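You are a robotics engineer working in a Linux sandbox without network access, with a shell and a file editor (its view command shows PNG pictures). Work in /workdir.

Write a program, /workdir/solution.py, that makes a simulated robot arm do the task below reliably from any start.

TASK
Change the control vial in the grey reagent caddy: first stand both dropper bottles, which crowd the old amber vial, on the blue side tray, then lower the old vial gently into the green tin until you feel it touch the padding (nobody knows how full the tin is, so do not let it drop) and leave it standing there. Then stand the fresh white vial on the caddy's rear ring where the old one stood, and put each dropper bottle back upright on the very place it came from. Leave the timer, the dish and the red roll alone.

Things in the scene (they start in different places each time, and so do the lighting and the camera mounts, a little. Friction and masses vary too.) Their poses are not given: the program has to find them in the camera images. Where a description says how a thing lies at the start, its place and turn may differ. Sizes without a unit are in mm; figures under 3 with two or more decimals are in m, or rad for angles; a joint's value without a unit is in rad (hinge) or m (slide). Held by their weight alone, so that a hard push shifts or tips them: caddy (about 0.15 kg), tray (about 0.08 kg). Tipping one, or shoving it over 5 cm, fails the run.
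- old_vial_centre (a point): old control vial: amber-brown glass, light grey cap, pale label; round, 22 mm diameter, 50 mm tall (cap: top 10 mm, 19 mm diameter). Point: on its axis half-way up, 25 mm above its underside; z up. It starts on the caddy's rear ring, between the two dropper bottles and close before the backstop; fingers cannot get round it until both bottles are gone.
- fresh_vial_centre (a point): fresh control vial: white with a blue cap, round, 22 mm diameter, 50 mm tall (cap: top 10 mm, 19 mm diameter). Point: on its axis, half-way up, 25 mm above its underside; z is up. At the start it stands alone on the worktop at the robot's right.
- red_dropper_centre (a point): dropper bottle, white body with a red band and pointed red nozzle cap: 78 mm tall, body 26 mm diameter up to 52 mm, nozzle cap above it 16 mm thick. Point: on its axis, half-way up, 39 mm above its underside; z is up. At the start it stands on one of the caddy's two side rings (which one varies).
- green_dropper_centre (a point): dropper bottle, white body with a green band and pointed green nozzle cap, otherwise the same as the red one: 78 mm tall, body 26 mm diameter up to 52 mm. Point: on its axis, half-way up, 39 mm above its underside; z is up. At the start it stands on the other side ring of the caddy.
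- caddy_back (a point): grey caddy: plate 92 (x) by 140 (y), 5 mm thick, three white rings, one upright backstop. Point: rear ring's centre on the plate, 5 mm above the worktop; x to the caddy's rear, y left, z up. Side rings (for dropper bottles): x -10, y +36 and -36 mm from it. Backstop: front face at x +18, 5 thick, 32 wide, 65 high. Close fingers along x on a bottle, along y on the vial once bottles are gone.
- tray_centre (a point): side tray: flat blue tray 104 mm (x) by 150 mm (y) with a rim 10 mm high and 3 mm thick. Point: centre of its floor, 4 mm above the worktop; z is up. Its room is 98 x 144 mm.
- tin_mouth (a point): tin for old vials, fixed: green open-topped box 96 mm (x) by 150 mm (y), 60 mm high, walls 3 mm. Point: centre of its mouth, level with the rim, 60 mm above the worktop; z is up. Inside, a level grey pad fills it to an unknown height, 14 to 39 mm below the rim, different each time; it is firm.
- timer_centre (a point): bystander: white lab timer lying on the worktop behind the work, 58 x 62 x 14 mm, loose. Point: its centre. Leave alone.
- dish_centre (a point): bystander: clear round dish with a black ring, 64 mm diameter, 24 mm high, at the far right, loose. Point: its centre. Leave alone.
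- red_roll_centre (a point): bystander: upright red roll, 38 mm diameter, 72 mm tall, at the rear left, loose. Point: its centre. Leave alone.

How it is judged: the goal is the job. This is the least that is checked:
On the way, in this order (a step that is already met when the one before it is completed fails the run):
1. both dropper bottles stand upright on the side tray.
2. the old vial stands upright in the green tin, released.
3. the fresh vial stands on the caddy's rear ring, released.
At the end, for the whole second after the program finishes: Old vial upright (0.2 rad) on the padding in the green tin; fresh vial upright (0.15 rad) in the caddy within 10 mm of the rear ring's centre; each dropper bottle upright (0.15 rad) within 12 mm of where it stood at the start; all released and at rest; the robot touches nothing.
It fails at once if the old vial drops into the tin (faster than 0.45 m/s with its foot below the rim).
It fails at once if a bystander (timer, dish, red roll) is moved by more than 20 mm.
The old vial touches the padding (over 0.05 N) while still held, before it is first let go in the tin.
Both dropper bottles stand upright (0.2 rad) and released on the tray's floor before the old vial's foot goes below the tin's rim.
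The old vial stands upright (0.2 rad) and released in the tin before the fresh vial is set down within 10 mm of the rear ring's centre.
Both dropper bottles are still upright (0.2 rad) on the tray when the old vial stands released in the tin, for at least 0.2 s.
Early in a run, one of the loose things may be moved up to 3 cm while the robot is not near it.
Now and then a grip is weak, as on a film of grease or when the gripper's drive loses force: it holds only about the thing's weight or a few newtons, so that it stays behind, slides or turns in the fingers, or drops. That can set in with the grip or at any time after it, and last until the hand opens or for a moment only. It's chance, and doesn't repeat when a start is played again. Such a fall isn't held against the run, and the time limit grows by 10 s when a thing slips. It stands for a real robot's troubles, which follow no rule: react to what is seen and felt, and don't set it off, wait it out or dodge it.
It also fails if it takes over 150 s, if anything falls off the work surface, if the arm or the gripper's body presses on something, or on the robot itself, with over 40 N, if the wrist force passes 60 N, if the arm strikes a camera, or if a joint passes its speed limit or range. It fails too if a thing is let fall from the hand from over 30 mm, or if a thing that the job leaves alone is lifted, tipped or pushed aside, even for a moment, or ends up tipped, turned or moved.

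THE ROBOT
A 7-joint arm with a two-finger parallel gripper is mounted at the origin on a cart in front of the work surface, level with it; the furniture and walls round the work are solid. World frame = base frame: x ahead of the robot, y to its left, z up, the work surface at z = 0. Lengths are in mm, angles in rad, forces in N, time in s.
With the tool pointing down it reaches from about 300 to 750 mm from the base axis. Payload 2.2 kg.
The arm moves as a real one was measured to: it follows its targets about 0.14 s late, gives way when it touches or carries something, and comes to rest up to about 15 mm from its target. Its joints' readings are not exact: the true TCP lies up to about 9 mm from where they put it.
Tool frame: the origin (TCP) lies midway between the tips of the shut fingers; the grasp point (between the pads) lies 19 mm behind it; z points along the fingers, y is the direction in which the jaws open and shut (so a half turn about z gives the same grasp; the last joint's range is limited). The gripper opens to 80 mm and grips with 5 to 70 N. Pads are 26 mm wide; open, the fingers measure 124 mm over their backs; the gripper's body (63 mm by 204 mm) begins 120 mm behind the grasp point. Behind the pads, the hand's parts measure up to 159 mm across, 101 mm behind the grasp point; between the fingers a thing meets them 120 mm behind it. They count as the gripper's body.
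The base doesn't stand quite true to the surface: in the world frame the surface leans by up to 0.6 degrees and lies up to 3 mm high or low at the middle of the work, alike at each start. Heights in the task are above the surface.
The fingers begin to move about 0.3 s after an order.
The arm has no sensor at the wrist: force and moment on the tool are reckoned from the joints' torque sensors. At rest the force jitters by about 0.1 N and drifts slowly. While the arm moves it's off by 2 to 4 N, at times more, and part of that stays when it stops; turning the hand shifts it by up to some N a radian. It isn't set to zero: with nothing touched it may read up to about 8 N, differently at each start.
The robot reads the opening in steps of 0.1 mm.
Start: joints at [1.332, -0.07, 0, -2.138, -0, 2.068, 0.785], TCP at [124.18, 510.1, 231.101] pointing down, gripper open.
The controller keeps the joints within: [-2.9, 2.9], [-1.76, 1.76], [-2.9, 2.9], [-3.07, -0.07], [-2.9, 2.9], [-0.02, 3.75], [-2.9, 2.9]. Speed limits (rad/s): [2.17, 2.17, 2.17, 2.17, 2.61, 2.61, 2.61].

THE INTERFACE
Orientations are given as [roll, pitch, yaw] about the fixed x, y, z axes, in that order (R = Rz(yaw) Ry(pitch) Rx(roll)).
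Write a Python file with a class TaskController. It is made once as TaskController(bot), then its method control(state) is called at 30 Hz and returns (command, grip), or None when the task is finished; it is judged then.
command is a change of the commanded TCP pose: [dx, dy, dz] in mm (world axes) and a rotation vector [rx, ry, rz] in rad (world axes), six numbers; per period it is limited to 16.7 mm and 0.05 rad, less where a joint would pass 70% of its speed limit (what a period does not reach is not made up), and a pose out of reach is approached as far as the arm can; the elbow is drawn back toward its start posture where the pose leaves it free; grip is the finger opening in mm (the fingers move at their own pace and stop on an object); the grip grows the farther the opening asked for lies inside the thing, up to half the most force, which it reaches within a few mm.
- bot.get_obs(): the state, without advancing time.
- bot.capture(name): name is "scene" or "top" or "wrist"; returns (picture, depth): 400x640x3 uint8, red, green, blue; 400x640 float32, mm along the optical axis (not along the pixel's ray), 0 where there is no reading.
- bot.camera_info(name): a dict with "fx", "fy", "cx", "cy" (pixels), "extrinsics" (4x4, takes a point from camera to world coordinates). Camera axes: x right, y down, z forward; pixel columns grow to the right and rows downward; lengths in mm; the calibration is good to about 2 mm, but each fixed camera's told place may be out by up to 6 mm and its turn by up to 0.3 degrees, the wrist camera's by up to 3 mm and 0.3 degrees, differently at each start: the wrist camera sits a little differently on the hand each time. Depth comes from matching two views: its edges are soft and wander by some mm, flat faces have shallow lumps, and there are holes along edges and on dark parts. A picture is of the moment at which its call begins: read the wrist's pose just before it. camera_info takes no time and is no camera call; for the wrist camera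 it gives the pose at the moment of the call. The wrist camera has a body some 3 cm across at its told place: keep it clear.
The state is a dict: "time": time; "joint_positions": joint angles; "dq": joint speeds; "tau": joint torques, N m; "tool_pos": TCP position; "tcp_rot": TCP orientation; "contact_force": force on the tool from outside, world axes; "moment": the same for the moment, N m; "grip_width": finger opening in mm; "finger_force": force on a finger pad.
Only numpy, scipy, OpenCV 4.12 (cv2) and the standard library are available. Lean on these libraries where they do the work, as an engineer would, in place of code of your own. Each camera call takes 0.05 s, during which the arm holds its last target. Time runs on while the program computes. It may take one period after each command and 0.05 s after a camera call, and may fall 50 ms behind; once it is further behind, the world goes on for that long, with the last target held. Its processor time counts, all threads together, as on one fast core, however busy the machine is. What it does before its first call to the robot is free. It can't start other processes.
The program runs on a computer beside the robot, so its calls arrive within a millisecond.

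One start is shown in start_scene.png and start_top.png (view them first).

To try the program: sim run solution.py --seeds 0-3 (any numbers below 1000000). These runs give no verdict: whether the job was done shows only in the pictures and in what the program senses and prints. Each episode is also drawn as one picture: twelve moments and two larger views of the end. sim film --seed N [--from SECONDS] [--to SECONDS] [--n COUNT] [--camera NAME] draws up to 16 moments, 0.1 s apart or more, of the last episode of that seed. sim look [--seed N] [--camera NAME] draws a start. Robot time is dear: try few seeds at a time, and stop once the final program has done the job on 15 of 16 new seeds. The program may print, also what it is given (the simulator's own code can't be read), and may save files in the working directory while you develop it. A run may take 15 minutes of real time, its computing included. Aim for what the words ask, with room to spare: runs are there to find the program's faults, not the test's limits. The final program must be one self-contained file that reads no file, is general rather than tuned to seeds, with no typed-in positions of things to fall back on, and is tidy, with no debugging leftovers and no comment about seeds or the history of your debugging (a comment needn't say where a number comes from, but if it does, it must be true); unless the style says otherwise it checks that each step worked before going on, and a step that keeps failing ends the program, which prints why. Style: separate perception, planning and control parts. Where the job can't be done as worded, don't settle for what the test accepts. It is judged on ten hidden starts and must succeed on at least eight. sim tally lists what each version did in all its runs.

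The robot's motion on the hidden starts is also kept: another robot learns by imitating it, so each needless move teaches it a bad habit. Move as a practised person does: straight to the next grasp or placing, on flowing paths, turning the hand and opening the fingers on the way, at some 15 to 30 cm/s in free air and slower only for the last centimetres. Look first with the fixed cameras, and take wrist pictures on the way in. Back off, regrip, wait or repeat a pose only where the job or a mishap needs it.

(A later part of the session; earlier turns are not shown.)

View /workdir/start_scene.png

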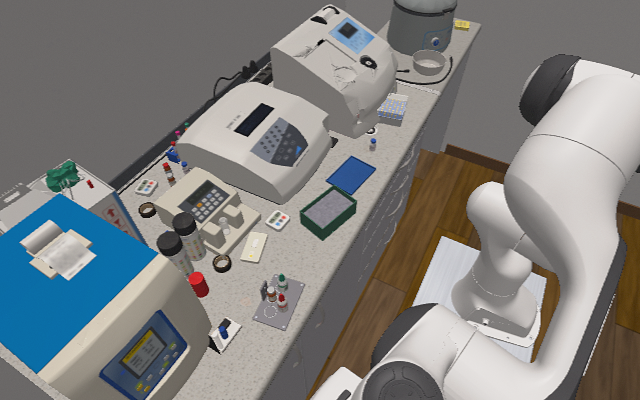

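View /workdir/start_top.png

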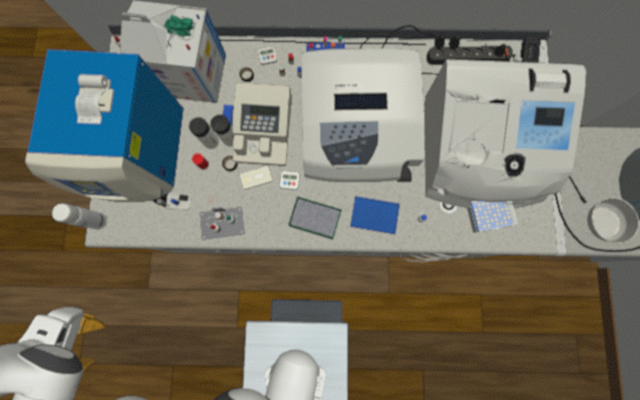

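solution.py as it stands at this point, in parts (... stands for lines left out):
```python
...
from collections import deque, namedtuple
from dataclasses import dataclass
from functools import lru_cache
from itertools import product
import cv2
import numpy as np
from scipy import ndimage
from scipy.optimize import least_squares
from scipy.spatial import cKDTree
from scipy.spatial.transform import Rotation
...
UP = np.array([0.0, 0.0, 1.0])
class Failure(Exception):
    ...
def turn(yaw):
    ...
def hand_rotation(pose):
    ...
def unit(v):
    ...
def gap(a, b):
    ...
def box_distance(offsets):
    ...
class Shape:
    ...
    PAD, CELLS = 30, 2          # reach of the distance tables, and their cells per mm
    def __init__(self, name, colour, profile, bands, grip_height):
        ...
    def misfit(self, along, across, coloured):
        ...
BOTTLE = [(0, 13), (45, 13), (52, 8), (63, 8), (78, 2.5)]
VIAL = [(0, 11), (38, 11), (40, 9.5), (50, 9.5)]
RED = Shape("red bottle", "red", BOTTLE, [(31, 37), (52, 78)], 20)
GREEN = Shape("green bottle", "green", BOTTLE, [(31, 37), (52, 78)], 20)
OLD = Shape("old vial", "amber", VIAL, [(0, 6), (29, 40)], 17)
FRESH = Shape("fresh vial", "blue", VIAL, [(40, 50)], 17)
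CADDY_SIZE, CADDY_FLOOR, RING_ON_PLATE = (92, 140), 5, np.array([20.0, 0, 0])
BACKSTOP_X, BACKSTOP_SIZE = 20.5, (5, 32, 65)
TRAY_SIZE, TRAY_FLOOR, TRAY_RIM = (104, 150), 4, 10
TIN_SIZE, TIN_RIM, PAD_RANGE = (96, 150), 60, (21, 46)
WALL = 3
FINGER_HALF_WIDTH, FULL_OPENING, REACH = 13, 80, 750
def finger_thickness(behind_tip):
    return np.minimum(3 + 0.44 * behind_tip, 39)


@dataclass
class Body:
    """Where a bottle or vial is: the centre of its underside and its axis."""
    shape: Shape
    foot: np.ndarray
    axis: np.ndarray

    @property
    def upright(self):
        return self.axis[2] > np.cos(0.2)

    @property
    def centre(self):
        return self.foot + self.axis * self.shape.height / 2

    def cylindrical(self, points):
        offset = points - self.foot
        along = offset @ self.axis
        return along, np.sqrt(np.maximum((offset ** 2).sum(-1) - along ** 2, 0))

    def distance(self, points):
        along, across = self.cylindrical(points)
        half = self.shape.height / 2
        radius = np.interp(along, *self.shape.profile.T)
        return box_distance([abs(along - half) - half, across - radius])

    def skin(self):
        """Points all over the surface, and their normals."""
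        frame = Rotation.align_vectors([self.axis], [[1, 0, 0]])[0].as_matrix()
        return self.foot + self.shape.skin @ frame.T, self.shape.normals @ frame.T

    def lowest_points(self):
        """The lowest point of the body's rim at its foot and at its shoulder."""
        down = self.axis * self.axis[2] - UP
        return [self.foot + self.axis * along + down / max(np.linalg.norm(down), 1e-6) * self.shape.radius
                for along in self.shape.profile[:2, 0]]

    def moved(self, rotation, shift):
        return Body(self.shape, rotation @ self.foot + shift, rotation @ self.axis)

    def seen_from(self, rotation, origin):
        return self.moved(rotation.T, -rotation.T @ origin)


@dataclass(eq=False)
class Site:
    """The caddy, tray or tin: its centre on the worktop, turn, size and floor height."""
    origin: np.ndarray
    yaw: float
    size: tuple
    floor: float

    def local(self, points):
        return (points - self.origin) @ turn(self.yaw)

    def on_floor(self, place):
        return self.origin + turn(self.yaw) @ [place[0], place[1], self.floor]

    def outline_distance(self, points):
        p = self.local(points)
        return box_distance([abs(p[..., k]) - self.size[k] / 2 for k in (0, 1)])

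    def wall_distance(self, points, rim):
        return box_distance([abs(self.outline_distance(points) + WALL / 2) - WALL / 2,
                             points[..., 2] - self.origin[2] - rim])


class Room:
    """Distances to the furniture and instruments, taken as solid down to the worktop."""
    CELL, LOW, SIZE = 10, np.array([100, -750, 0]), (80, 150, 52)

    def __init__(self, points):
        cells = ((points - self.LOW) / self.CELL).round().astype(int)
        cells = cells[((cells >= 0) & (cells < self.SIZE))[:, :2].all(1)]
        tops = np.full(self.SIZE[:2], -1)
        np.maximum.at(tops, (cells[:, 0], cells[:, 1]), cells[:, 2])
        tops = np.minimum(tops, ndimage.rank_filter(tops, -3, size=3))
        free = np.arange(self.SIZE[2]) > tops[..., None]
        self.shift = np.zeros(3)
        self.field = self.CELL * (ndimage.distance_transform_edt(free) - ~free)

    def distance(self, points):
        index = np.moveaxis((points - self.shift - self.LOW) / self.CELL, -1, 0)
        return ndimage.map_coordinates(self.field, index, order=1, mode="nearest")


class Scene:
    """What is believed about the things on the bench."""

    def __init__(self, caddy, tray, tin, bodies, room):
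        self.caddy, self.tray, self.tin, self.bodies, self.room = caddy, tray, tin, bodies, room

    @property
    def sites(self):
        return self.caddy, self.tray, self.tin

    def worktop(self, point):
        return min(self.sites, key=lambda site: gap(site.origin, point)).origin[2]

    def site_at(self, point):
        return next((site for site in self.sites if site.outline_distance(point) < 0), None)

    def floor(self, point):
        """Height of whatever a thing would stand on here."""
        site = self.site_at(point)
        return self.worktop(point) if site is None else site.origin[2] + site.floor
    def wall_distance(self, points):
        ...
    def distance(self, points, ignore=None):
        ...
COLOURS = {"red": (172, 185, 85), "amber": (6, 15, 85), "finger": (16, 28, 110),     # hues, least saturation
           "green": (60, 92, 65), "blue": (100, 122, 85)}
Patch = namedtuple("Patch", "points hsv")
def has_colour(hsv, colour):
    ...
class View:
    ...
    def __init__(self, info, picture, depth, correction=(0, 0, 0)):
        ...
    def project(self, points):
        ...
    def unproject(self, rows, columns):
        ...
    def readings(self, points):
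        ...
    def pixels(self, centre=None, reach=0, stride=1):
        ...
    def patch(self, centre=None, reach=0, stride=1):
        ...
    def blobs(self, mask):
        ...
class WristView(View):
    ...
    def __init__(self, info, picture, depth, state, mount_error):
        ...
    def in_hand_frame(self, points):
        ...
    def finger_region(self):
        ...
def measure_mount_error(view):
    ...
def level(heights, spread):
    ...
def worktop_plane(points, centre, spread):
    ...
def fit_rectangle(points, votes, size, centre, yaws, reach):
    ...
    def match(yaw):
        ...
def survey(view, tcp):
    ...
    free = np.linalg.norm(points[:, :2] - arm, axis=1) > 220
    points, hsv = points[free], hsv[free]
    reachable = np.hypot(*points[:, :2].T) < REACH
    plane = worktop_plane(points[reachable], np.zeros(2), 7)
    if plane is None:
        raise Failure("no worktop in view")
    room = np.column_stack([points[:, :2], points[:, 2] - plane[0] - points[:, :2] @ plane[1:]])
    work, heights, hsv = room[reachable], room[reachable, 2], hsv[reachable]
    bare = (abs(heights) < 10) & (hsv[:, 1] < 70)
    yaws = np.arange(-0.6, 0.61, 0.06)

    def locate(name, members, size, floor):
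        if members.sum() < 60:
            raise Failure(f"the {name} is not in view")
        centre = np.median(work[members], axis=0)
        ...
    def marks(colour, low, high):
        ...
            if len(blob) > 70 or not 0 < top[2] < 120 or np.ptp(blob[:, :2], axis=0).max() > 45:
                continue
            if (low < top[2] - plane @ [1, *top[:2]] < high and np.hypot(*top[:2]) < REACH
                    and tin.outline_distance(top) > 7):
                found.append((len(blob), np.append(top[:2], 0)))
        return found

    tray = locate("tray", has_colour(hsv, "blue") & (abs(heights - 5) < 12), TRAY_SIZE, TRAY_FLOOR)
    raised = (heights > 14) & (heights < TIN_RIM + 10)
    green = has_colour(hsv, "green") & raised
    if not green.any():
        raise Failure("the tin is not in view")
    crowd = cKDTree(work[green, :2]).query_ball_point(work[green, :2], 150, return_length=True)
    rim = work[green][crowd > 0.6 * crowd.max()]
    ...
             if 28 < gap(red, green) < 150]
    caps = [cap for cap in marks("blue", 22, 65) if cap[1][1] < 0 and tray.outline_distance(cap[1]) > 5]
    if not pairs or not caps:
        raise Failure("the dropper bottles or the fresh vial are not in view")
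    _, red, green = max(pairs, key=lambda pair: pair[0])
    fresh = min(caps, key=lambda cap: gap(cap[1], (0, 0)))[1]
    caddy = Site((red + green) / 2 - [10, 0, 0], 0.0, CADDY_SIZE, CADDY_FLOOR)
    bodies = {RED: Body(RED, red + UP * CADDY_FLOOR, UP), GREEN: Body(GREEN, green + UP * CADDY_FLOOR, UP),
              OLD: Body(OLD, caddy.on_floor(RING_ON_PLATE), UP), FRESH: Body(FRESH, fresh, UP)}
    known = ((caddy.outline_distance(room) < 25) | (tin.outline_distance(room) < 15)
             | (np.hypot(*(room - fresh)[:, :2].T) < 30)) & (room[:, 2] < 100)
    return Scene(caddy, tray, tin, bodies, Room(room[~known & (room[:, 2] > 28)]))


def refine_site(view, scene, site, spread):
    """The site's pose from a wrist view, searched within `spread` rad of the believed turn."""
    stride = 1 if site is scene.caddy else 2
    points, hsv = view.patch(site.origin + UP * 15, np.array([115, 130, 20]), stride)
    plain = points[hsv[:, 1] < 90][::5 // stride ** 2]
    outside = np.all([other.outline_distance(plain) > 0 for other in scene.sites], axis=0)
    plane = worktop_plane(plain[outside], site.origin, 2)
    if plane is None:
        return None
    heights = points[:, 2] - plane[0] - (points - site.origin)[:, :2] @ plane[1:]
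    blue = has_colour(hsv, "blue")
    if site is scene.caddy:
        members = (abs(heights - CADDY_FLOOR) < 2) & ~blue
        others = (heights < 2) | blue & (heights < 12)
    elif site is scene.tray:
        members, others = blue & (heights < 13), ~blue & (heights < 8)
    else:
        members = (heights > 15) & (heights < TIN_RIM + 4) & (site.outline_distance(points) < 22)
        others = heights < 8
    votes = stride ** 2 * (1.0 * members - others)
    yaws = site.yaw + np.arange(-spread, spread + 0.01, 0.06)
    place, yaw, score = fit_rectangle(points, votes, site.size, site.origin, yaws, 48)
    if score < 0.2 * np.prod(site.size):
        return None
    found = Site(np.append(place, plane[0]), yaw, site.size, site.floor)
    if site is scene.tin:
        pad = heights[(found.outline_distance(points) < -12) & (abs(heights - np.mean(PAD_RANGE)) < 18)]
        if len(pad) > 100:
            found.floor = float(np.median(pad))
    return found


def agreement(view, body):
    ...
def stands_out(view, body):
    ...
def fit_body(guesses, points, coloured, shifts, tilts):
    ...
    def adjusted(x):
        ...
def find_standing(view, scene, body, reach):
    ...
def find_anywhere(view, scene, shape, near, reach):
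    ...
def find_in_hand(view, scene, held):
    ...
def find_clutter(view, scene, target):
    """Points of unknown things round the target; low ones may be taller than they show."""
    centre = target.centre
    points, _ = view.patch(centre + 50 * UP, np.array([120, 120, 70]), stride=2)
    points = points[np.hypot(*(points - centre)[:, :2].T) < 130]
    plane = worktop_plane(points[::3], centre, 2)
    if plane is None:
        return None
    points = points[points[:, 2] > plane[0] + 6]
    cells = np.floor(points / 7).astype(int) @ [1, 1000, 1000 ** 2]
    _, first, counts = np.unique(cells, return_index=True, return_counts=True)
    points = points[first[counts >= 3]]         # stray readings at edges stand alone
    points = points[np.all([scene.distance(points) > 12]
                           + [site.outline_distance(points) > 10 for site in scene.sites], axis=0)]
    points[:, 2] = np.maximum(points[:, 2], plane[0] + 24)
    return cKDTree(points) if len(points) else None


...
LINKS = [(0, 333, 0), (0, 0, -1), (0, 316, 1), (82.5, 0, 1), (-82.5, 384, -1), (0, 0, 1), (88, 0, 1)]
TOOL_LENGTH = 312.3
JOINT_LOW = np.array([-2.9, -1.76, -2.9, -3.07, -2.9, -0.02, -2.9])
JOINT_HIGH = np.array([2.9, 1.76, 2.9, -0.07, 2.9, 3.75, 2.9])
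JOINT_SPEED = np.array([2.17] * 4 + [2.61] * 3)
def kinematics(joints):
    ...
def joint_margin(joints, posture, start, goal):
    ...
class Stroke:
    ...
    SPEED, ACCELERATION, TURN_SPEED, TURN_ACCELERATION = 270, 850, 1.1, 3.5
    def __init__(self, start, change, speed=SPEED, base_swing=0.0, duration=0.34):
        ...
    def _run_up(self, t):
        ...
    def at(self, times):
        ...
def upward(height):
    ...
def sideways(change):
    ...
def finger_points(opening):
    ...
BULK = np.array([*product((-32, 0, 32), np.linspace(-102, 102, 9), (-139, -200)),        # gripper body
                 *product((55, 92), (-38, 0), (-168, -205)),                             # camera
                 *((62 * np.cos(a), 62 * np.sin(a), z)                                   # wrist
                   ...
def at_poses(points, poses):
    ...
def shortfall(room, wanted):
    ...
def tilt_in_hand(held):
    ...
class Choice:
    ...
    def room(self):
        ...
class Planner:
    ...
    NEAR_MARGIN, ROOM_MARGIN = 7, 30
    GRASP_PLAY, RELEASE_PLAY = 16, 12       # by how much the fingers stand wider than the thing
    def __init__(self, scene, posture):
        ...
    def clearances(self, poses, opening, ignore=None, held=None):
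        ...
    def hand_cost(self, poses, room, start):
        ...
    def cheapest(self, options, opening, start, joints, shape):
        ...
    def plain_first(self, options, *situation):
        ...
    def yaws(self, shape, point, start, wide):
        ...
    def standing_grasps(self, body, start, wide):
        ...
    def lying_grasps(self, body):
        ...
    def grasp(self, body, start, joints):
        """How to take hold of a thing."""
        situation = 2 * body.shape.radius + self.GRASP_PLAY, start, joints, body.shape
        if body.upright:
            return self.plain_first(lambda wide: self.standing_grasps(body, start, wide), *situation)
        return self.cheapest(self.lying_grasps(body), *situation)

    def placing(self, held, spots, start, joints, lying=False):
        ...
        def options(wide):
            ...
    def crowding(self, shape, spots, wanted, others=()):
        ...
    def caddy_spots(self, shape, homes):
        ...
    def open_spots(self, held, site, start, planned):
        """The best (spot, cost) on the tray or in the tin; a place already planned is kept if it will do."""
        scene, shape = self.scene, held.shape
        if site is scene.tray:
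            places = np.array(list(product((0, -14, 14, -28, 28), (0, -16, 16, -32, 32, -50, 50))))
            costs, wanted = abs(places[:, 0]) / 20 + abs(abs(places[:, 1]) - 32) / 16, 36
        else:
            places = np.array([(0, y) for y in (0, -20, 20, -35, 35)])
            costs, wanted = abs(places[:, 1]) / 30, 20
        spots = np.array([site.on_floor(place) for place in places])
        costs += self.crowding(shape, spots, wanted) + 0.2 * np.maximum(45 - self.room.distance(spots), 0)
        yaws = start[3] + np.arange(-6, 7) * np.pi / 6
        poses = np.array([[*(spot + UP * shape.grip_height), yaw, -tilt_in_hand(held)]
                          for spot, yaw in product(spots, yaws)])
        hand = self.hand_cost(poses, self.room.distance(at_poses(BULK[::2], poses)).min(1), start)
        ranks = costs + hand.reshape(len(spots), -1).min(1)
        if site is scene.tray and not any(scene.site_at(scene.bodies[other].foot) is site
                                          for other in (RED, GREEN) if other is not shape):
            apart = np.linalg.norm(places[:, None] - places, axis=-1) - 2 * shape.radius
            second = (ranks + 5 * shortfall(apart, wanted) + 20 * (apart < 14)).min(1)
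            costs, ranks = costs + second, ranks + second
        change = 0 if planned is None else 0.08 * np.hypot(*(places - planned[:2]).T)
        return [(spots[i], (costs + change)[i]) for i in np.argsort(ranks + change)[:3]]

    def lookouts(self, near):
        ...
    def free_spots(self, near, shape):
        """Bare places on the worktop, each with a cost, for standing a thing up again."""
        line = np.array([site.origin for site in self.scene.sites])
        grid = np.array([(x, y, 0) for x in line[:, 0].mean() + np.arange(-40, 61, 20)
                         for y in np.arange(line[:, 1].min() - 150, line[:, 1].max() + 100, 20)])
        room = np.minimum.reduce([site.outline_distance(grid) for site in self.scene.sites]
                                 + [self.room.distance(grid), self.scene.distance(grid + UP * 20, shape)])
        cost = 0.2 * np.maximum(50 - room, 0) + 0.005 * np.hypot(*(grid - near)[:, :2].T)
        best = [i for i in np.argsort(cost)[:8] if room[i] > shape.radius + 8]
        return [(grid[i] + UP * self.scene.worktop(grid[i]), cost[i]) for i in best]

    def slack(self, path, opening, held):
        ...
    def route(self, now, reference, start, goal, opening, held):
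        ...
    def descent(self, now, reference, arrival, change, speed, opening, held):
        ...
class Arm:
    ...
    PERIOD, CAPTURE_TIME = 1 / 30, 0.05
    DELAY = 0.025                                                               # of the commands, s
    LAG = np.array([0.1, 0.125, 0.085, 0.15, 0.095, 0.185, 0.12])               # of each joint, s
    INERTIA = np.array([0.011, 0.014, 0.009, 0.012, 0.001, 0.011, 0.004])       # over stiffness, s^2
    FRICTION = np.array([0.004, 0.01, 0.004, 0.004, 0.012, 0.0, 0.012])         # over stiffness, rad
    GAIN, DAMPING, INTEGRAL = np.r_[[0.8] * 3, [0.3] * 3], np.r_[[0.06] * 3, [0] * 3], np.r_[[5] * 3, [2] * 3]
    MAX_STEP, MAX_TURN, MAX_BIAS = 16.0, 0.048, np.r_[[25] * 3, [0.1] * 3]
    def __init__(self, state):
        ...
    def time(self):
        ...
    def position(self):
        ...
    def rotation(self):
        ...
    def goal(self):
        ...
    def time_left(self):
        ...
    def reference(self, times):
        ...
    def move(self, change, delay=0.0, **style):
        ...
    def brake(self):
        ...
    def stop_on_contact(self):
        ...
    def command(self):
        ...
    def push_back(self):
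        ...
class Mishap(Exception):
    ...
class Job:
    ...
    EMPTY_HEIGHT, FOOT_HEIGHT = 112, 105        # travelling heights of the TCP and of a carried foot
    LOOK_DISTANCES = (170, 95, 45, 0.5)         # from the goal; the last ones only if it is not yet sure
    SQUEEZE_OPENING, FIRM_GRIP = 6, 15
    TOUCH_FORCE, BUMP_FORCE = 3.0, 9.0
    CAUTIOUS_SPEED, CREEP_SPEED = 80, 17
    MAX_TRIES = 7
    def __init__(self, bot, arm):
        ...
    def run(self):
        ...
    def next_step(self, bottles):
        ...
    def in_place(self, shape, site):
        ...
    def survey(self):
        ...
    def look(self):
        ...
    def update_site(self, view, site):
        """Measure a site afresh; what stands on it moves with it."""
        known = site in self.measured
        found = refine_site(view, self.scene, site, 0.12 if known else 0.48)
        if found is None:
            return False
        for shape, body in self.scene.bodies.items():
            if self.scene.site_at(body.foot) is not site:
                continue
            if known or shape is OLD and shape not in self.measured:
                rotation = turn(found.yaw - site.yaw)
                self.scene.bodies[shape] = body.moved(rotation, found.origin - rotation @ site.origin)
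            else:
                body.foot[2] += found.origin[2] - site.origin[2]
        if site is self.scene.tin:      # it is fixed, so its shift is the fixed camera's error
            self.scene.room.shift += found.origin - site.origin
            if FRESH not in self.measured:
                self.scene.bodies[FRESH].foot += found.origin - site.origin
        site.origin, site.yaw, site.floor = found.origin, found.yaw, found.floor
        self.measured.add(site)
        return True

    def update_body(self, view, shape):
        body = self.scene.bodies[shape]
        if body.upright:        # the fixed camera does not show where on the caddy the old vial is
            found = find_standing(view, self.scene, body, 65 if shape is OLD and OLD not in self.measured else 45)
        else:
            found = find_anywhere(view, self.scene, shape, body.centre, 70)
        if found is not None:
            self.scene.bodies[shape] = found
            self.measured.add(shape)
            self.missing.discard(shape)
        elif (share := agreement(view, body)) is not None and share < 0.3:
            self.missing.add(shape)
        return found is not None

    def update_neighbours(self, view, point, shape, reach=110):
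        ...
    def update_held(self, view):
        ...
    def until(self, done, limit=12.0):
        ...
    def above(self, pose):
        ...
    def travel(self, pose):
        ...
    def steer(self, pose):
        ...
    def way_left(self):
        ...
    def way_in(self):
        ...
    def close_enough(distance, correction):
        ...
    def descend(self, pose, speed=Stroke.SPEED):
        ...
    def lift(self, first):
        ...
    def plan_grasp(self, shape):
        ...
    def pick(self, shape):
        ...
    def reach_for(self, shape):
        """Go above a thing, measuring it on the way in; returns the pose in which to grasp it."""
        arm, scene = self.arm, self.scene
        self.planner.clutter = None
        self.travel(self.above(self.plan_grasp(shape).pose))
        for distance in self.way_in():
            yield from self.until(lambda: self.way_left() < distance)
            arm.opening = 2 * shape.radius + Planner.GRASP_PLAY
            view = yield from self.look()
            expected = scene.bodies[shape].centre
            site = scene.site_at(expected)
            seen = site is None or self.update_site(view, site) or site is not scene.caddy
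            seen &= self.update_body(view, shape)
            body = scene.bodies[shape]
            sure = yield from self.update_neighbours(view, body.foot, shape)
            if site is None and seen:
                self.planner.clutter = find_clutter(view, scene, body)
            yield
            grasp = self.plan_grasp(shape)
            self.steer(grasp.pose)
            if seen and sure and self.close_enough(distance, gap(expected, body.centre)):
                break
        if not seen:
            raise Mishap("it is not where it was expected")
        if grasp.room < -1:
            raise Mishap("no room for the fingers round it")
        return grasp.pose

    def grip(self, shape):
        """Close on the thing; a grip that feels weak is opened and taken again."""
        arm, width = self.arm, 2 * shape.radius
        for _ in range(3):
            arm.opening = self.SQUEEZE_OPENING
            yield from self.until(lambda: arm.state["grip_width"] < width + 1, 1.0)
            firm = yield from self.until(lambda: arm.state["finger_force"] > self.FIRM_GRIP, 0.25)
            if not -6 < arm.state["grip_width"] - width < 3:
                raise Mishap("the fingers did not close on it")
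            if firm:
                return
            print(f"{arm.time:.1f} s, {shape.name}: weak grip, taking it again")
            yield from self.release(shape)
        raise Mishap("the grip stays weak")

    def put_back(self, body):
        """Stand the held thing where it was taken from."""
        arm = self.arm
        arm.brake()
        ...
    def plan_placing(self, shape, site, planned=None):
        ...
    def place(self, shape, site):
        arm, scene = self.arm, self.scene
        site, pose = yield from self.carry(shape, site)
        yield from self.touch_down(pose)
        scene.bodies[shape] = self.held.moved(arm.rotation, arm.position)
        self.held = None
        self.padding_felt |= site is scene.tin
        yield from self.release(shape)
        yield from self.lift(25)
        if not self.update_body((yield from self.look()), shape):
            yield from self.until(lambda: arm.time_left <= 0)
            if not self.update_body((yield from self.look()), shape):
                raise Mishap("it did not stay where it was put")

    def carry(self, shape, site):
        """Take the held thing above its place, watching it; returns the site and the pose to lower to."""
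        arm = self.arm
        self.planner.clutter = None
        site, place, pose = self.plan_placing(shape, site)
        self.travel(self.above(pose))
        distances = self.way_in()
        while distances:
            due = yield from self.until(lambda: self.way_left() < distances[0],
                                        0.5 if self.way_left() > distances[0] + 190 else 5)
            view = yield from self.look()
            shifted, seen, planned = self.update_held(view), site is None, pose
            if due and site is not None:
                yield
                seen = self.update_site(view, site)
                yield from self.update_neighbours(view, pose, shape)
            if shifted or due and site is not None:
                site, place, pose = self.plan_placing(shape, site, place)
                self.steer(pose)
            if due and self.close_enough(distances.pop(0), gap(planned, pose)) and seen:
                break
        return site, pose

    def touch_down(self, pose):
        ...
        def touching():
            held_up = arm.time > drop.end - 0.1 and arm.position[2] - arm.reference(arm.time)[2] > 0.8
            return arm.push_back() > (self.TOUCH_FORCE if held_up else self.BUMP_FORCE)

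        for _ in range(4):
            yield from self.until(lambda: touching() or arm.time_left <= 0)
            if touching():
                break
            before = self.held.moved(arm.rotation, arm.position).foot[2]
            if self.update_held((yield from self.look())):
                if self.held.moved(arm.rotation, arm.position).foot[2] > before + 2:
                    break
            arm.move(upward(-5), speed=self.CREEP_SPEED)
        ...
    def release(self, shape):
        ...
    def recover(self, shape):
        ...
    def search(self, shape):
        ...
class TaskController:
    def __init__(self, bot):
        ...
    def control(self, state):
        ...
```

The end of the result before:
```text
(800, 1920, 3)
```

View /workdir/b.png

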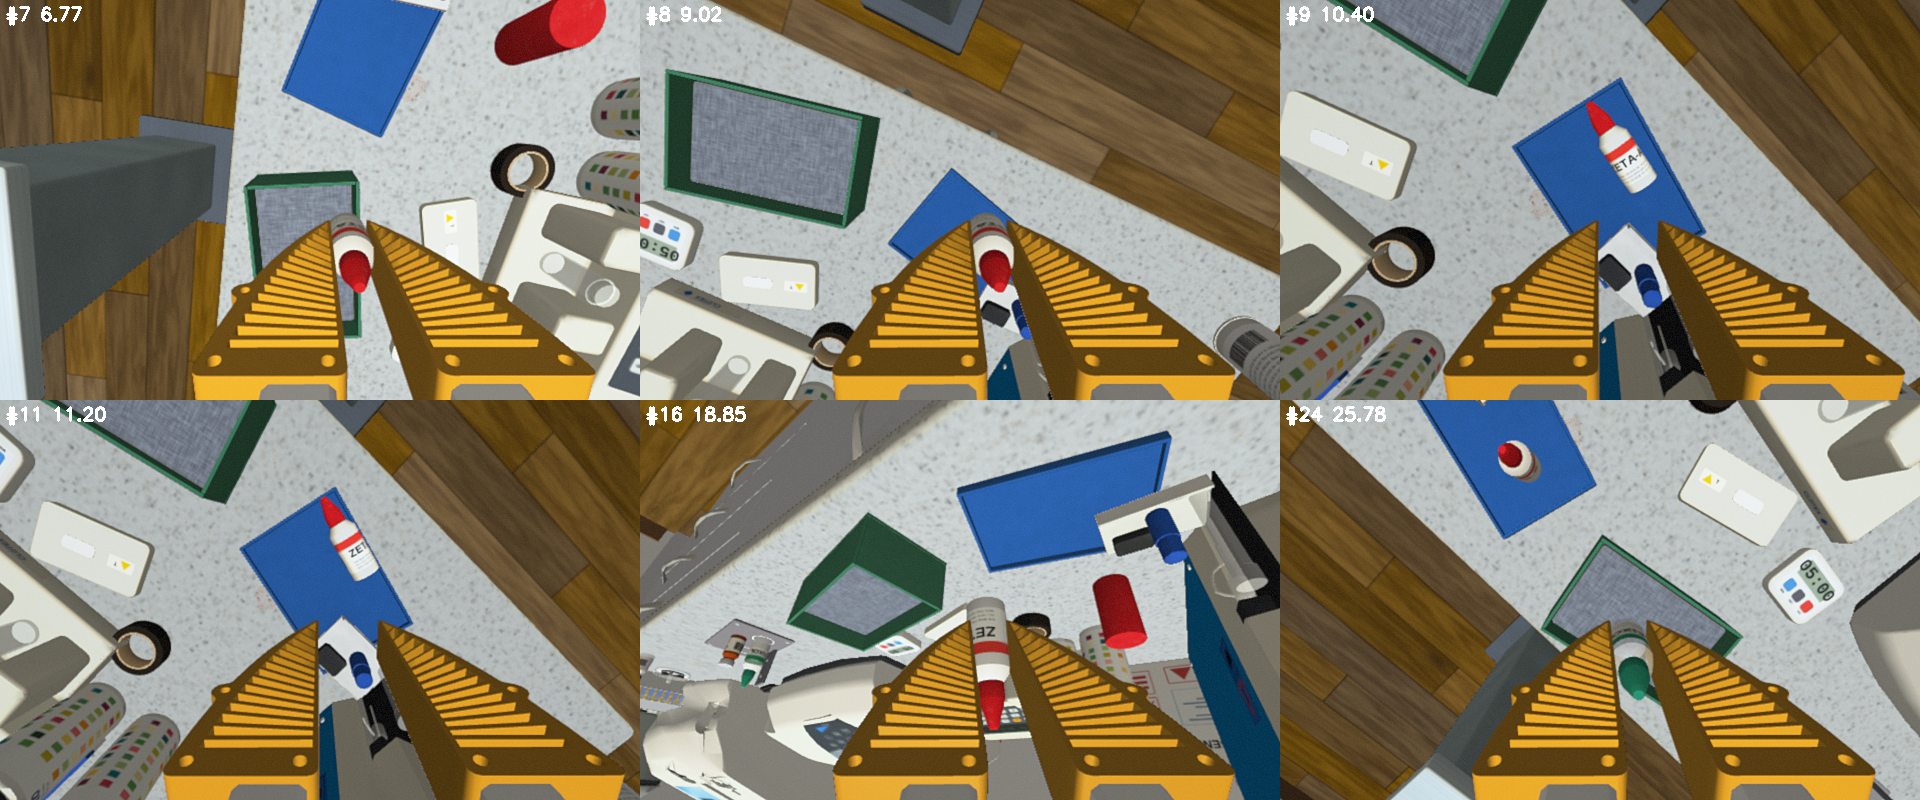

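```bash
cd /workdir && cat pic.py common.py t3.py | head -70; cat > hm.py <<'E'
import pickle,sys,numpy as np,cv2,solution as S
ims=[]
for f in sys.argv[1:]:
    p=pickle.load(open(f+'.0','rb'))[1]
    v=S.View(p[2],p[3],p[4].astype('f4')/16)
    r,c=v.pixels();P=v.unproject(r,c)
    k=(P[:,2]>-30)&(np.hypot(*P[:,:2].T)<750)&(P[:,0]>380)
    pl=S.worktop_plane(P[k],np.zeros(2),7)
    H=np.full(v.depth.shape,-20.);H[r,c]=P[:,2]-pl[0]-P[:,:2]@pl[1:]
    col=cv2.applyColorMap(np.clip((H+10)*4,0,255).astype('u1'),cv2.COLORMAP_TURBO)
    col[(abs(H-14)<1)]=255
    ims+=[cv2.resize(x[140:250,130:530],None,fx=4,fy=4,interpolation=0) for x in (p[3][...,::-1],col)]
cv2.imwrite('b.png',np.vstack(ims))
E
python3 hm.py data/r33353334.pkl data/r33336339.pkl
```

View /workdir/b.png

```text
import pickle,sys,glob,numpy as np,cv2
f=sys.argv[1] if sys.argv[1]!='-' else sorted(glob.glob('data/r*.pkl'))[-1]
import rp; P=rp.load(f)['pics']; o=[]
for i in sys.argv[2:]:
    im=P[int(i)][3][...,::-1].copy(); cv2.putText(im,'#%s %.2f'%(i,P[int(i)][1]['time']),(5,20),0,.6,(255,255,255),2); o.append(im)
while len(o)%3: o.append(o[0]*0)
cv2.imwrite('b.png',np.vstack([np.hstack(o[i:i+3]) for i in range(0,len(o),3)]))
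import numpy as np, pickle, glob, cv2
def load(i): return pickle.load(open(sorted(glob.glob('/workdir/data/s*.pkl'))[i],'rb'))
def cloud(info,dep):
    v,u=np.mgrid[:400,:640]
    p=np.stack([(u-info['cx'])/info['fx']*dep,(v-info['cy'])/info['fy']*dep,dep],-1)
    E=info['extrinsics']; return p@E[:3,:3].T+E[:3,3]
def ortho(info,img,z,x0=330,x1=680,y0=-520,y1=400,s=1.5):
    X,Y=np.meshgrid(np.arange(x1,x0,-1/s),np.arange(y1,y0,-1/s),indexing='ij')
    E=info['extrinsics']; p=(np.stack([X,Y,0*X+z],-1)-E[:3,3])@E[:3,:3]
    return cv2.remap(img,(p[...,0]/p[...,2]*info['fx']+info['cx']).astype('f4'),(p[...,1]/p[...,2]*info['fy']+info['cy']).astype('f4'),cv2.INTER_CUBIC)
from rp import *
import cv2,sys
D=load(sys.argv[1]);o=[]
for i in map(int,sys.argv[2:]):
    v,sc,h=get(D,i);img=D['pics'][i][3][...,::-1].copy()
    f=S.refine_site(v,sc,sc.caddy,.48 if sc.caddy.yaw==0 else .12)
    print(i,round(D['pics'][i][1]['time'],2),v.tcp,sc.caddy.origin,round(sc.caddy.yaw,3),'->',f and (f.origin,round(f.yaw,3)))
    img=cv2.resize(img,None,fx=2,fy=2)
    def draw(P,c): cv2.polylines(img,[((v.project(P)[0]*2+.5)*16).astype('i4')],True,c,1,16,4)
    if f:
        draw(np.array([f.on_floor(p) for p in ((46,70),(46,-70),(-46,-70),(-46,70))]),(0,255,255))
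        draw(np.array([f.on_floor((16+13*np.cos(a),13*np.sin(a))) for a in np.arange(0,6.3,.3)]),(0,255,255))
    for sh,b in sc.bodies.items():
        if S.gap(b.foot,sc.caddy.origin)<90 and not(h and h.shape is sh):
            r=S.find_standing(v,sc,b,45); print('    ',sh.name,b.foot,r and (r.foot,round(S.agreement(v,r),2)),S.agreement(v,b))
    u,w=np.clip(v.project(sc.caddy.origin)[0]*2,[240,200],[1040,600]).astype(int); o.append(img[w-200:w+200,u-240:u+240])
while len(o)%4: o.append(o[0]*0)
cv2.imwrite('b.png',np.vstack([np.hstack(o[i:i+4]) for i in range(0,len(o),4)]))
```

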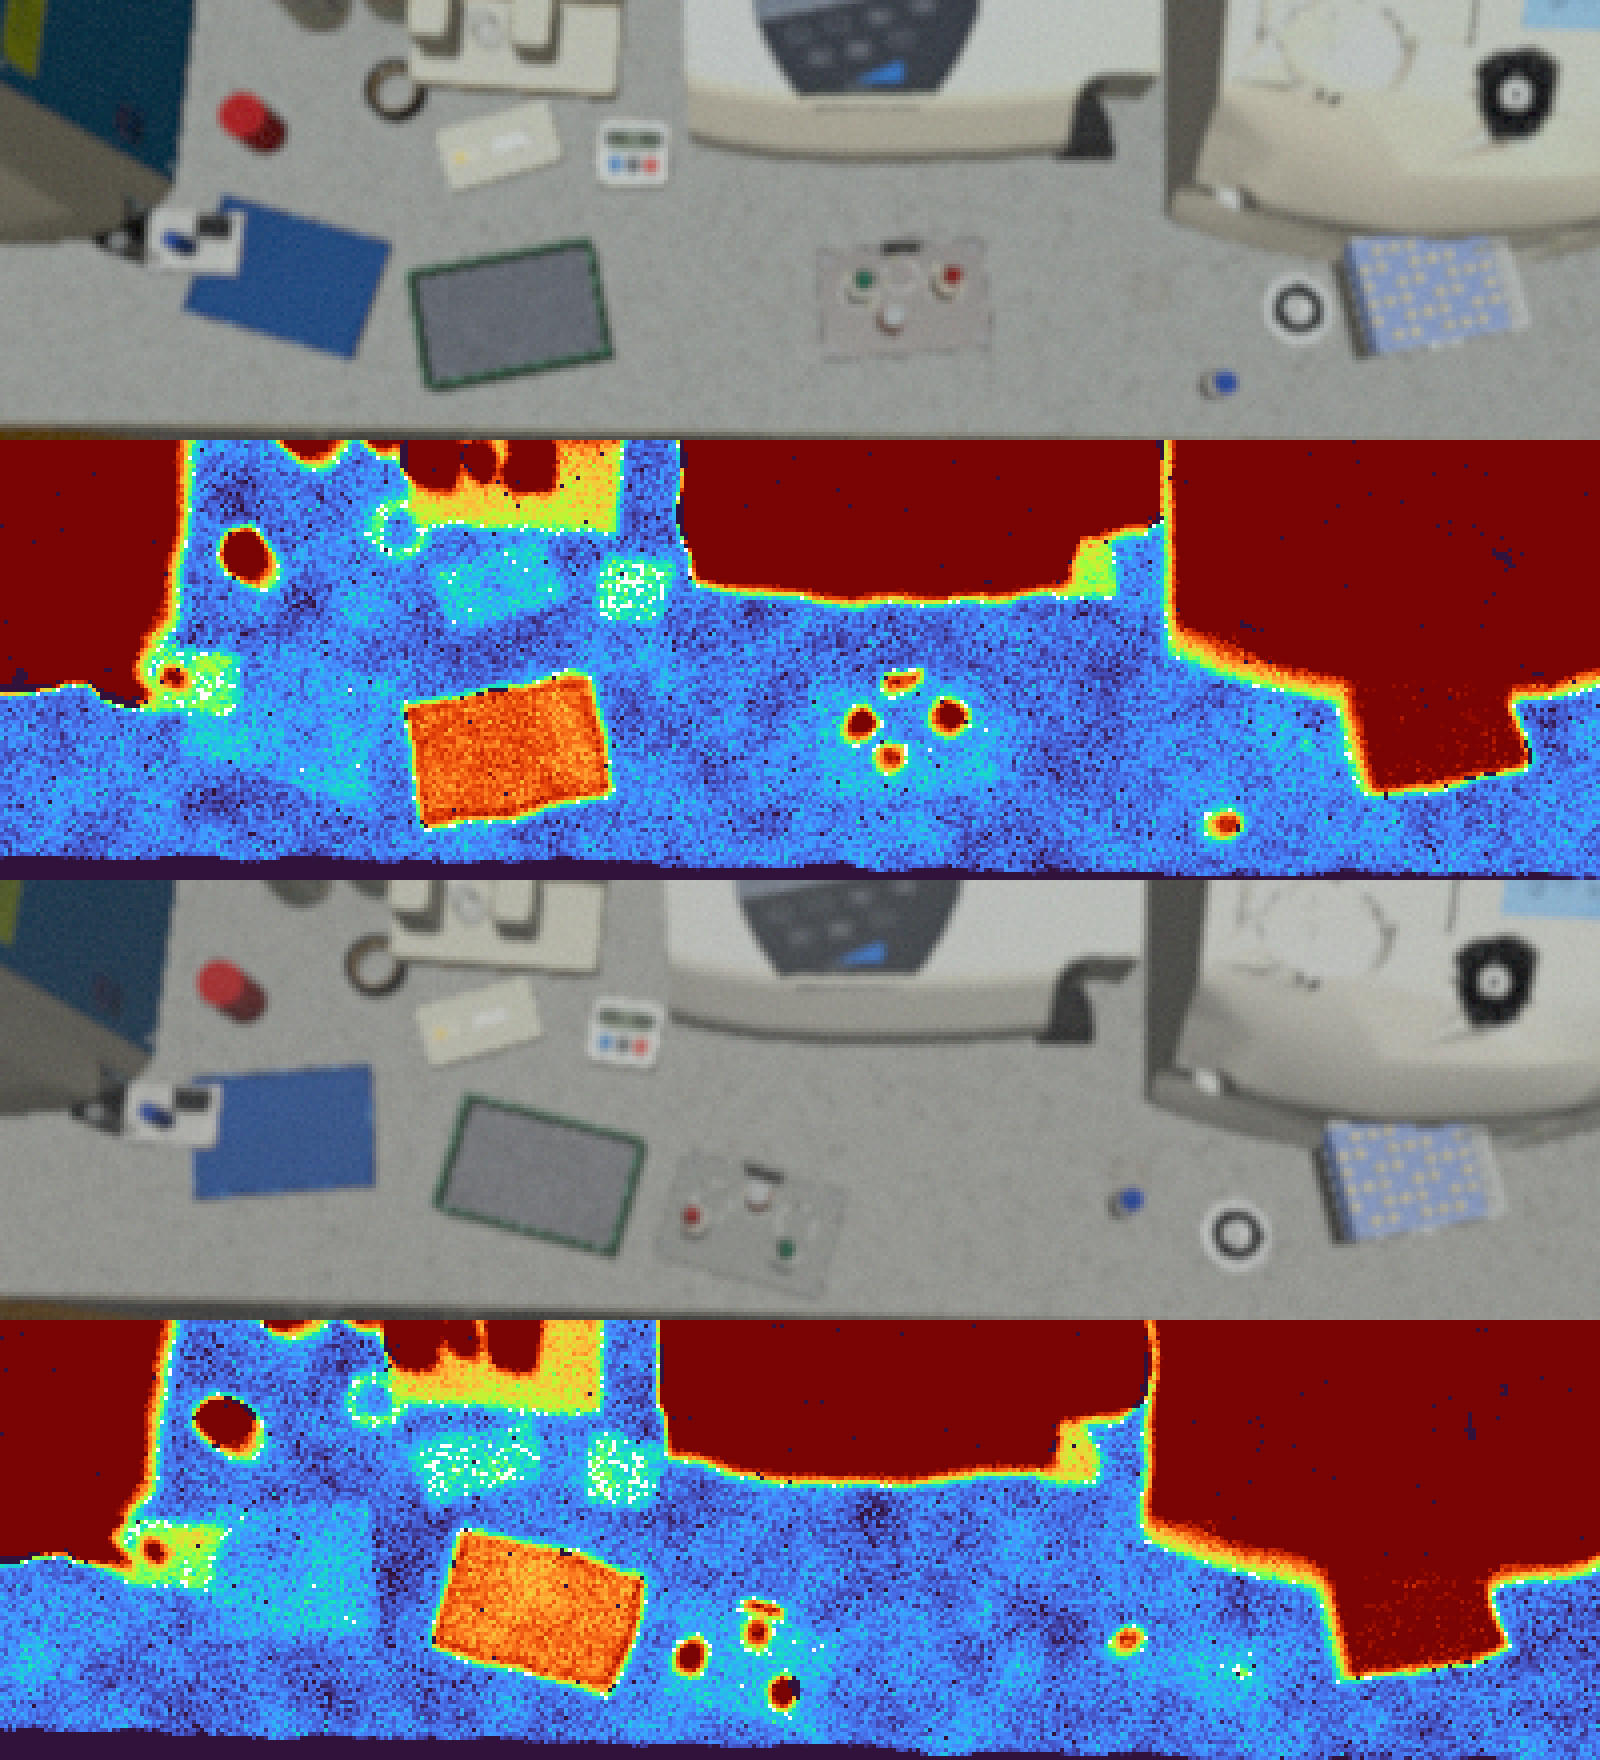

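```bash
cd /workdir && cp solution.py keep_v3.py && python3 - <<'E'
exec(open('ed.py').read())
between('''    """Distances to the furniture and instruments, taken as solid down to the worktop."""''','''class Scene:''','''    """Distances to the furniture and instruments, taken as solid down to the worktop."""
    CELL, LOW, SIZE = 10, np.array([100, -750, 0]), (80, 150, 52)
    TALL, RAISED = 28, 11       # heights that stand out of the noise in one reading, and in a cell's mean

    def __init__(self, points):
        self.shift = np.zeros(3)
        cells = self._index(points).T.round().astype(int)
        inside = ((cells >= 0) & (cells < self.SIZE))[:, :2].all(1)
        cells, heights = cells[inside], points[inside, 2]
        tops, excess = np.full(self.SIZE[:2], -1), np.zeros(self.SIZE[:2])
        np.maximum.at(tops, (cells[:, 0], cells[:, 1]), np.where(heights > self.TALL, cells[:, 2], -1))
        np.add.at(excess, (cells[:, 0], cells[:, 1]), heights - self.RAISED)
        tops = np.minimum(tops, ndimage.rank_filter(tops, -3, size=3))
        free = np.arange(self.SIZE[2]) > tops[..., None]
        self.field = self.CELL * (ndimage.distance_transform_edt(free) - ~free)
        self.bare = free[..., 0] & (excess < 10)

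    def _index(self, points):
        return np.moveaxis((points - self.shift - self.LOW) / self.CELL, -1, 0)

    def distance(self, points):
        return ndimage.map_coordinates(self.field, self._index(points), order=1, mode="nearest")

    def ground_distance(self, points):
        """Distance, seen from above, to anything that takes up ground, however low it is."""
        field = self.CELL * ndimage.distance_transform_edt(self.bare)
        return ndimage.map_coordinates(field, self._index(points)[:2], order=1, mode="nearest")

    def mark_taken(self, point):
        self.bare[tuple(self._index(point)[:2].round().astype(int))] = False


''')
rep("""    work, heights, hsv = room[reachable], room[reachable, 2], hsv[reachable]
""","""    blue = has_colour(hsv, "blue")
    work, heights, hsv = room[reachable], room[reachable, 2], hsv[reachable]
""")
rep("""locate("tray", has_colour(hsv, "blue") & (abs""","""locate("tray", blue[reachable] & (abs""")
between("""    bodies = {RED: Body(RED, red""","""def refine_site""","""    # The old vial's cap is the brightest thing near the bottles that is as high; the backstop is dark.
    capped = np.flatnonzero((abs(heights - 50) < 20) & (caddy.outline_distance(work) < 25)
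                            & (tin.outline_distance(work) > 7))
    capped = [i for i in capped if min(gap(work[i], red), gap(work[i], green)) > 20]
    cap = work[sorted(capped, key=lambda i: hsv[i, 2])[-9:]]
    old = np.median(cap, axis=0) * [1, 1, 0] if len(cap) else caddy.on_floor(RING_ON_PLATE) * [1, 1, 0]
    bodies = {shape: Body(shape, foot + UP * CADDY_FLOOR, UP)
              for shape, foot in ((RED, red), (GREEN, green), (OLD, old))}
    bodies[FRESH] = Body(FRESH, fresh, UP)
    known = ((caddy.outline_distance(room) < 25) | (tin.outline_distance(room) < 15)
             | blue & (tray.outline_distance(room) < 10) | (np.hypot(*(room - fresh)[:, :2].T) < 30))
    return Scene(caddy, tray, tin, bodies, Room(room[~known | (room[:, 2] > 100)]))


""")
rep("if known or shape is OLD and shape not in self.measured:","if known:")
rep("""        if body.upright:        # the fixed camera does not show where on the caddy the old vial is
            found = find_standing(view, self.scene, body, 65 if shape is OLD and OLD not in self.measured else 45)""","""        if body.upright:
            found = find_standing(view, self.scene, body, 45)""")
rep("""    points = points[np.all([scene.distance(points) > 12]
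                           + [site.outline_distance(points) > 10 for site in scene.sites], axis=0)]
""","""    off_sites = [(site.outline_distance(points) > 10) | (points[:, 2] > plane[0] + height + 4)
                 for site, height in zip(scene.sites, (TRAY_RIM, TRAY_RIM, TIN_RIM))]
    points = points[(scene.distance(points) > 12) & np.all(off_sites, axis=0)]
""")
rep("if site is None and seen:","if seen and (site is None or not body.upright):")
rep("costs, wanted = abs(places[:, 0]) / 20 + abs(abs(places[:, 1]) - 32) / 16, 36","costs, wanted = abs(places[:, 0]) / 35 + abs(abs(places[:, 1]) - 32) / 35, 32")
rep("0.2 * np.maximum(45 - self.room.distance(spots), 0)","15 * shortfall(self.room.ground_distance(spots), 60)")
rep("""        hand = self.hand_cost(poses, self.room.distance(at_poses(BULK[::2], poses)).min(1), start)
        ranks = costs + hand.reshape(len(spots), -1).min(1)
""","""        room = self.room.distance(at_poses(BULK, poses)).min(1)
        hand = self.hand_cost(poses, room, start) + 4 * shortfall(room, 2 * self.ROOM_MARGIN)
        ranks = costs + hand.reshape(len(spots), -1).min(1)
""")
rep("[self.room.distance(grid), self","[self.room.ground_distance(grid), self")
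rep("""        site, pose = yield from self.carry(shape, site)
        yield from self.touch_down(pose)
        scene.bodies[shape] = self.held.moved(arm.rotation, arm.position)
        self.held = None
        self.padding_felt |= site is scene.tin
""","""        for _ in range(3):
            reached, pose = yield from self.carry(shape, site)
            yield from self.touch_down(pose)
            if self.too_high(reached):
                self.update_held((yield from self.look()))
            if not self.too_high(reached):
                break
            print(f"{arm.time:.1f} s, {shape.name}: something is in the way, trying again")
            scene.room.mark_taken(self.carried().foot)
            yield from self.lift(40)
        else:
            raise Failure(f"something keeps the {shape.name} from being put down")
        scene.bodies[shape] = self.carried()
        self.held = None
        self.padding_felt |= reached is scene.tin
""")
rep('''    def carry(self, shape, site):
        """Take the held thing above its place, watching it; returns the site and the pose to lower to."""
        arm = self.arm
''','''    def carried(self):
        """The held thing, in the world's frame."""
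        return self.held.moved(self.arm.rotation, self.arm.position)

    def too_high(self, site):
        """Whether the held thing has stopped well above any floor that it could stand on."""
        body = self.carried()
        floor = site.origin[2] + PAD_RANGE[1] if site is self.scene.tin else self.scene.floor(body.centre)
        return body.skin()[0][:, 2].min() > floor + 9

    def carry(self, shape, site):
        """Take the held thing above its place, watching it; returns the site and the pose to lower to."""
''')
rep("""            before = self.held.moved(arm.rotation, arm.position).foot[2]
            if self.update_held((yield from self.look())):
                if self.held.moved(arm.rotation, arm.position).foot[2] > before + 2:
                    break
""","""            before = self.carried().foot[2]
            if self.update_held((yield from self.look())) and self.carried().foot[2] > before + 2:
                break
""")
save()
E
grep -n "class Scene\|def refine_site" solution.py; python3 -m pyflakes solution.py
cat > t7.py <<'E'
import pickle,glob,re,time,numpy as np,solution as S
np.set_printoptions(precision=0,suppress=True)
seen=set()
for f in sorted(glob.glob('data/r*.pkl')):
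    try: D=pickle.load(open(f,'rb'));p=pickle.load(open(f+'.0','rb'))[1]
    except Exception: continue
    key=tuple(D['key'])
    if key in seen: continue
    seen.add(key)
    t=time.process_time();sc=S.survey(S.View(p[2],p[3],p[4].astype('f4')/16),np.array(p[1]['tool_pos']));t=time.process_time()-t
    o={}
    for z in D['ev']:
        m=re.search(r'find_standing \S+ \S+ (\w+) \w+ \[(.*?)\] ax',z)
        if m: o.setdefault(m.group(1),np.array(m.group(2).split(),float))
    pl=S.Planner(sc,np.array(p[1]['joint_positions']));start=np.r_[sc.bodies[S.RED].foot[:2],120,1.57,0];out=''
    for sh in (S.RED,S.GREEN):
        held=S.Body(sh,np.array([0,0,20.]),-S.UP)
        sp=pl.open_spots(held,sc.tray,start,None);c=pl.placing(held,sp,start,pl.posture)
        foot=held.moved(S.hand_rotation(c.pose),c.pose[:3]).foot;sc.bodies[sh]=S.Body(sh,foot,S.UP)
        out+=' %s y%.1f r%.0f/%.0f g%.0f'%(sc.tray.local(foot)[:2],c.pose[3],c.to_things,c.to_room,sc.room.ground_distance(foot[None])[0])
    print(f[6:14],'%.0fms'%(t*1e3),'old err',(sc.bodies[S.OLD].foot-o['old'])[:2],'tray',sc.tray.origin[:2],out)
E
python3 t7.py
```

```text
208:class Scene:
465:def refine_site(view, scene, site, spread):
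30497737 687ms old err [-11.   8.] tray [447.  17.]  [ -0. -32.] y1.6 r30/98 g147 [ 0. 32.] y1.6 r30/108 g143
30598040 716ms old err [-7. 10.] tray [ 470. -185.]  [  0. -32.] y1.6 r30/79 g123 [-0. 32.] y1.6 r30/72 g120
30600141 693ms old err [-4. -4.] tray [473.  41.]  [  0. -32.] y1.6 r30/84 g118 [-0. 32.] y1.6 r30/109 g129
30600291 697ms old err [-1.  6.] tray [468. 293.]  [-0. 32.] y1.6 r27/39 g59 [  0. -32.] y1.6 r27/88 g119
30614219 648ms old err [-0.  6.] tray [ 513. -162.]  [-0. 32.] y1.6 r27/39 g81 [  0. -32.] y1.6 r27/51 g96
30660015 622ms old err [-1.  5.] tray [460. -45.]  [ -0. -32.] y1.6 r28/89 g144 [ 0. 32.] y1.6 r28/87 g121
30662815 613ms old err [-3.  4.] tray [522. 313.]  [ 14. -32.] y1.6 r18/26 g67 [-28. -50.] y1.3 r10/59 g102
31191180 700ms old err [-6.  0.] tray [528. 312.]  [-14. -32.] y1.6 r18/36 g78 [ 28. -50.] y1.8 r6/27 g68
31291988 696ms old err [1. 5.] tray [456. -40.]  [ -0. -32.] y1.6 r29/97 g152 [ 0. 32.] y1.6 r29/94 g133
31303901 757ms old err [-11.   4.] tray [462. 182.]  [  0. -32.] y1.6 r30/114 g122 [-0. 32.] y1.6 r30/69 g113
31310779 672ms old err [6. 7.] tray [492.  68.]  [  0. -32.] y1.6 r30/81 g108 [-0. 32.] y1.6 r30/115 g122
31355376 687ms old err [-2. 10.] tray [478. 265.]  [-0. 32.] y1.6 r26/57 g93 [  0. -32.] y1.6 r26/100 g143
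31364001 704ms old err [4. 9.] tray [483.  -1.]  [  0. -32.] y1.6 r29/80 g130 [-0. 32.] y1.6 r29/88 g127
31369637 703ms old err [-9.  7.] tray [463. -72.]  [ -0. -32.] y1.6 r26/89 g138 [ 0. 32.] y1.6 r26/79 g130
31381892 657ms old err [ 3. 10.] tray [488.  48.]  [ -0. -32.] y1.6 r27/79 g120 [ 0. 32.] y1.6 r27/102 g108
33027987 703ms old err [-9.  8.] tray [514. 325.]  [ 14. -32.] y1.6 r19/34 g76 [-28. -50.] y1.0 r12/49 g97
33032019 674ms old err [-5. -2.] tray [487.  52.]  [  0. -32.] y1.6 r28/72 g102 [-0. 32.] y1.6 r28/105 g126
33178588 705ms old err [-0.  9.] tray [539. 324.]  [ 14. -32.] y1.6 r18/34 g78 [-28. -50.] y1.3 r7/61 g100
33273511 628ms old err [-2. 13.] tray [501.  55.]  [ -0. -32.] y1.6 r29/72 g101 [ 0. 32.] y1.6 r29/96 g105
33327681 623ms old err [-7. -2.] tray [466. 171.]  [ -0. -32.] y1.6 r28/133 g128 [ 0. 32.] y1.6 r28/122 g135
33336339 686ms old err [ 4. 10.] tray [523. 316.]  [-14. -32.] y1.6 r18/46 g86 [ 28. -32.] y0.8 r7/41 g73
33353334 729ms old err [-3. -0.] tray [499. 318.]  [-14. -32.] y1.6 r17/42 g82 [ 28. -50.] y1.8 r10/61 g107
```

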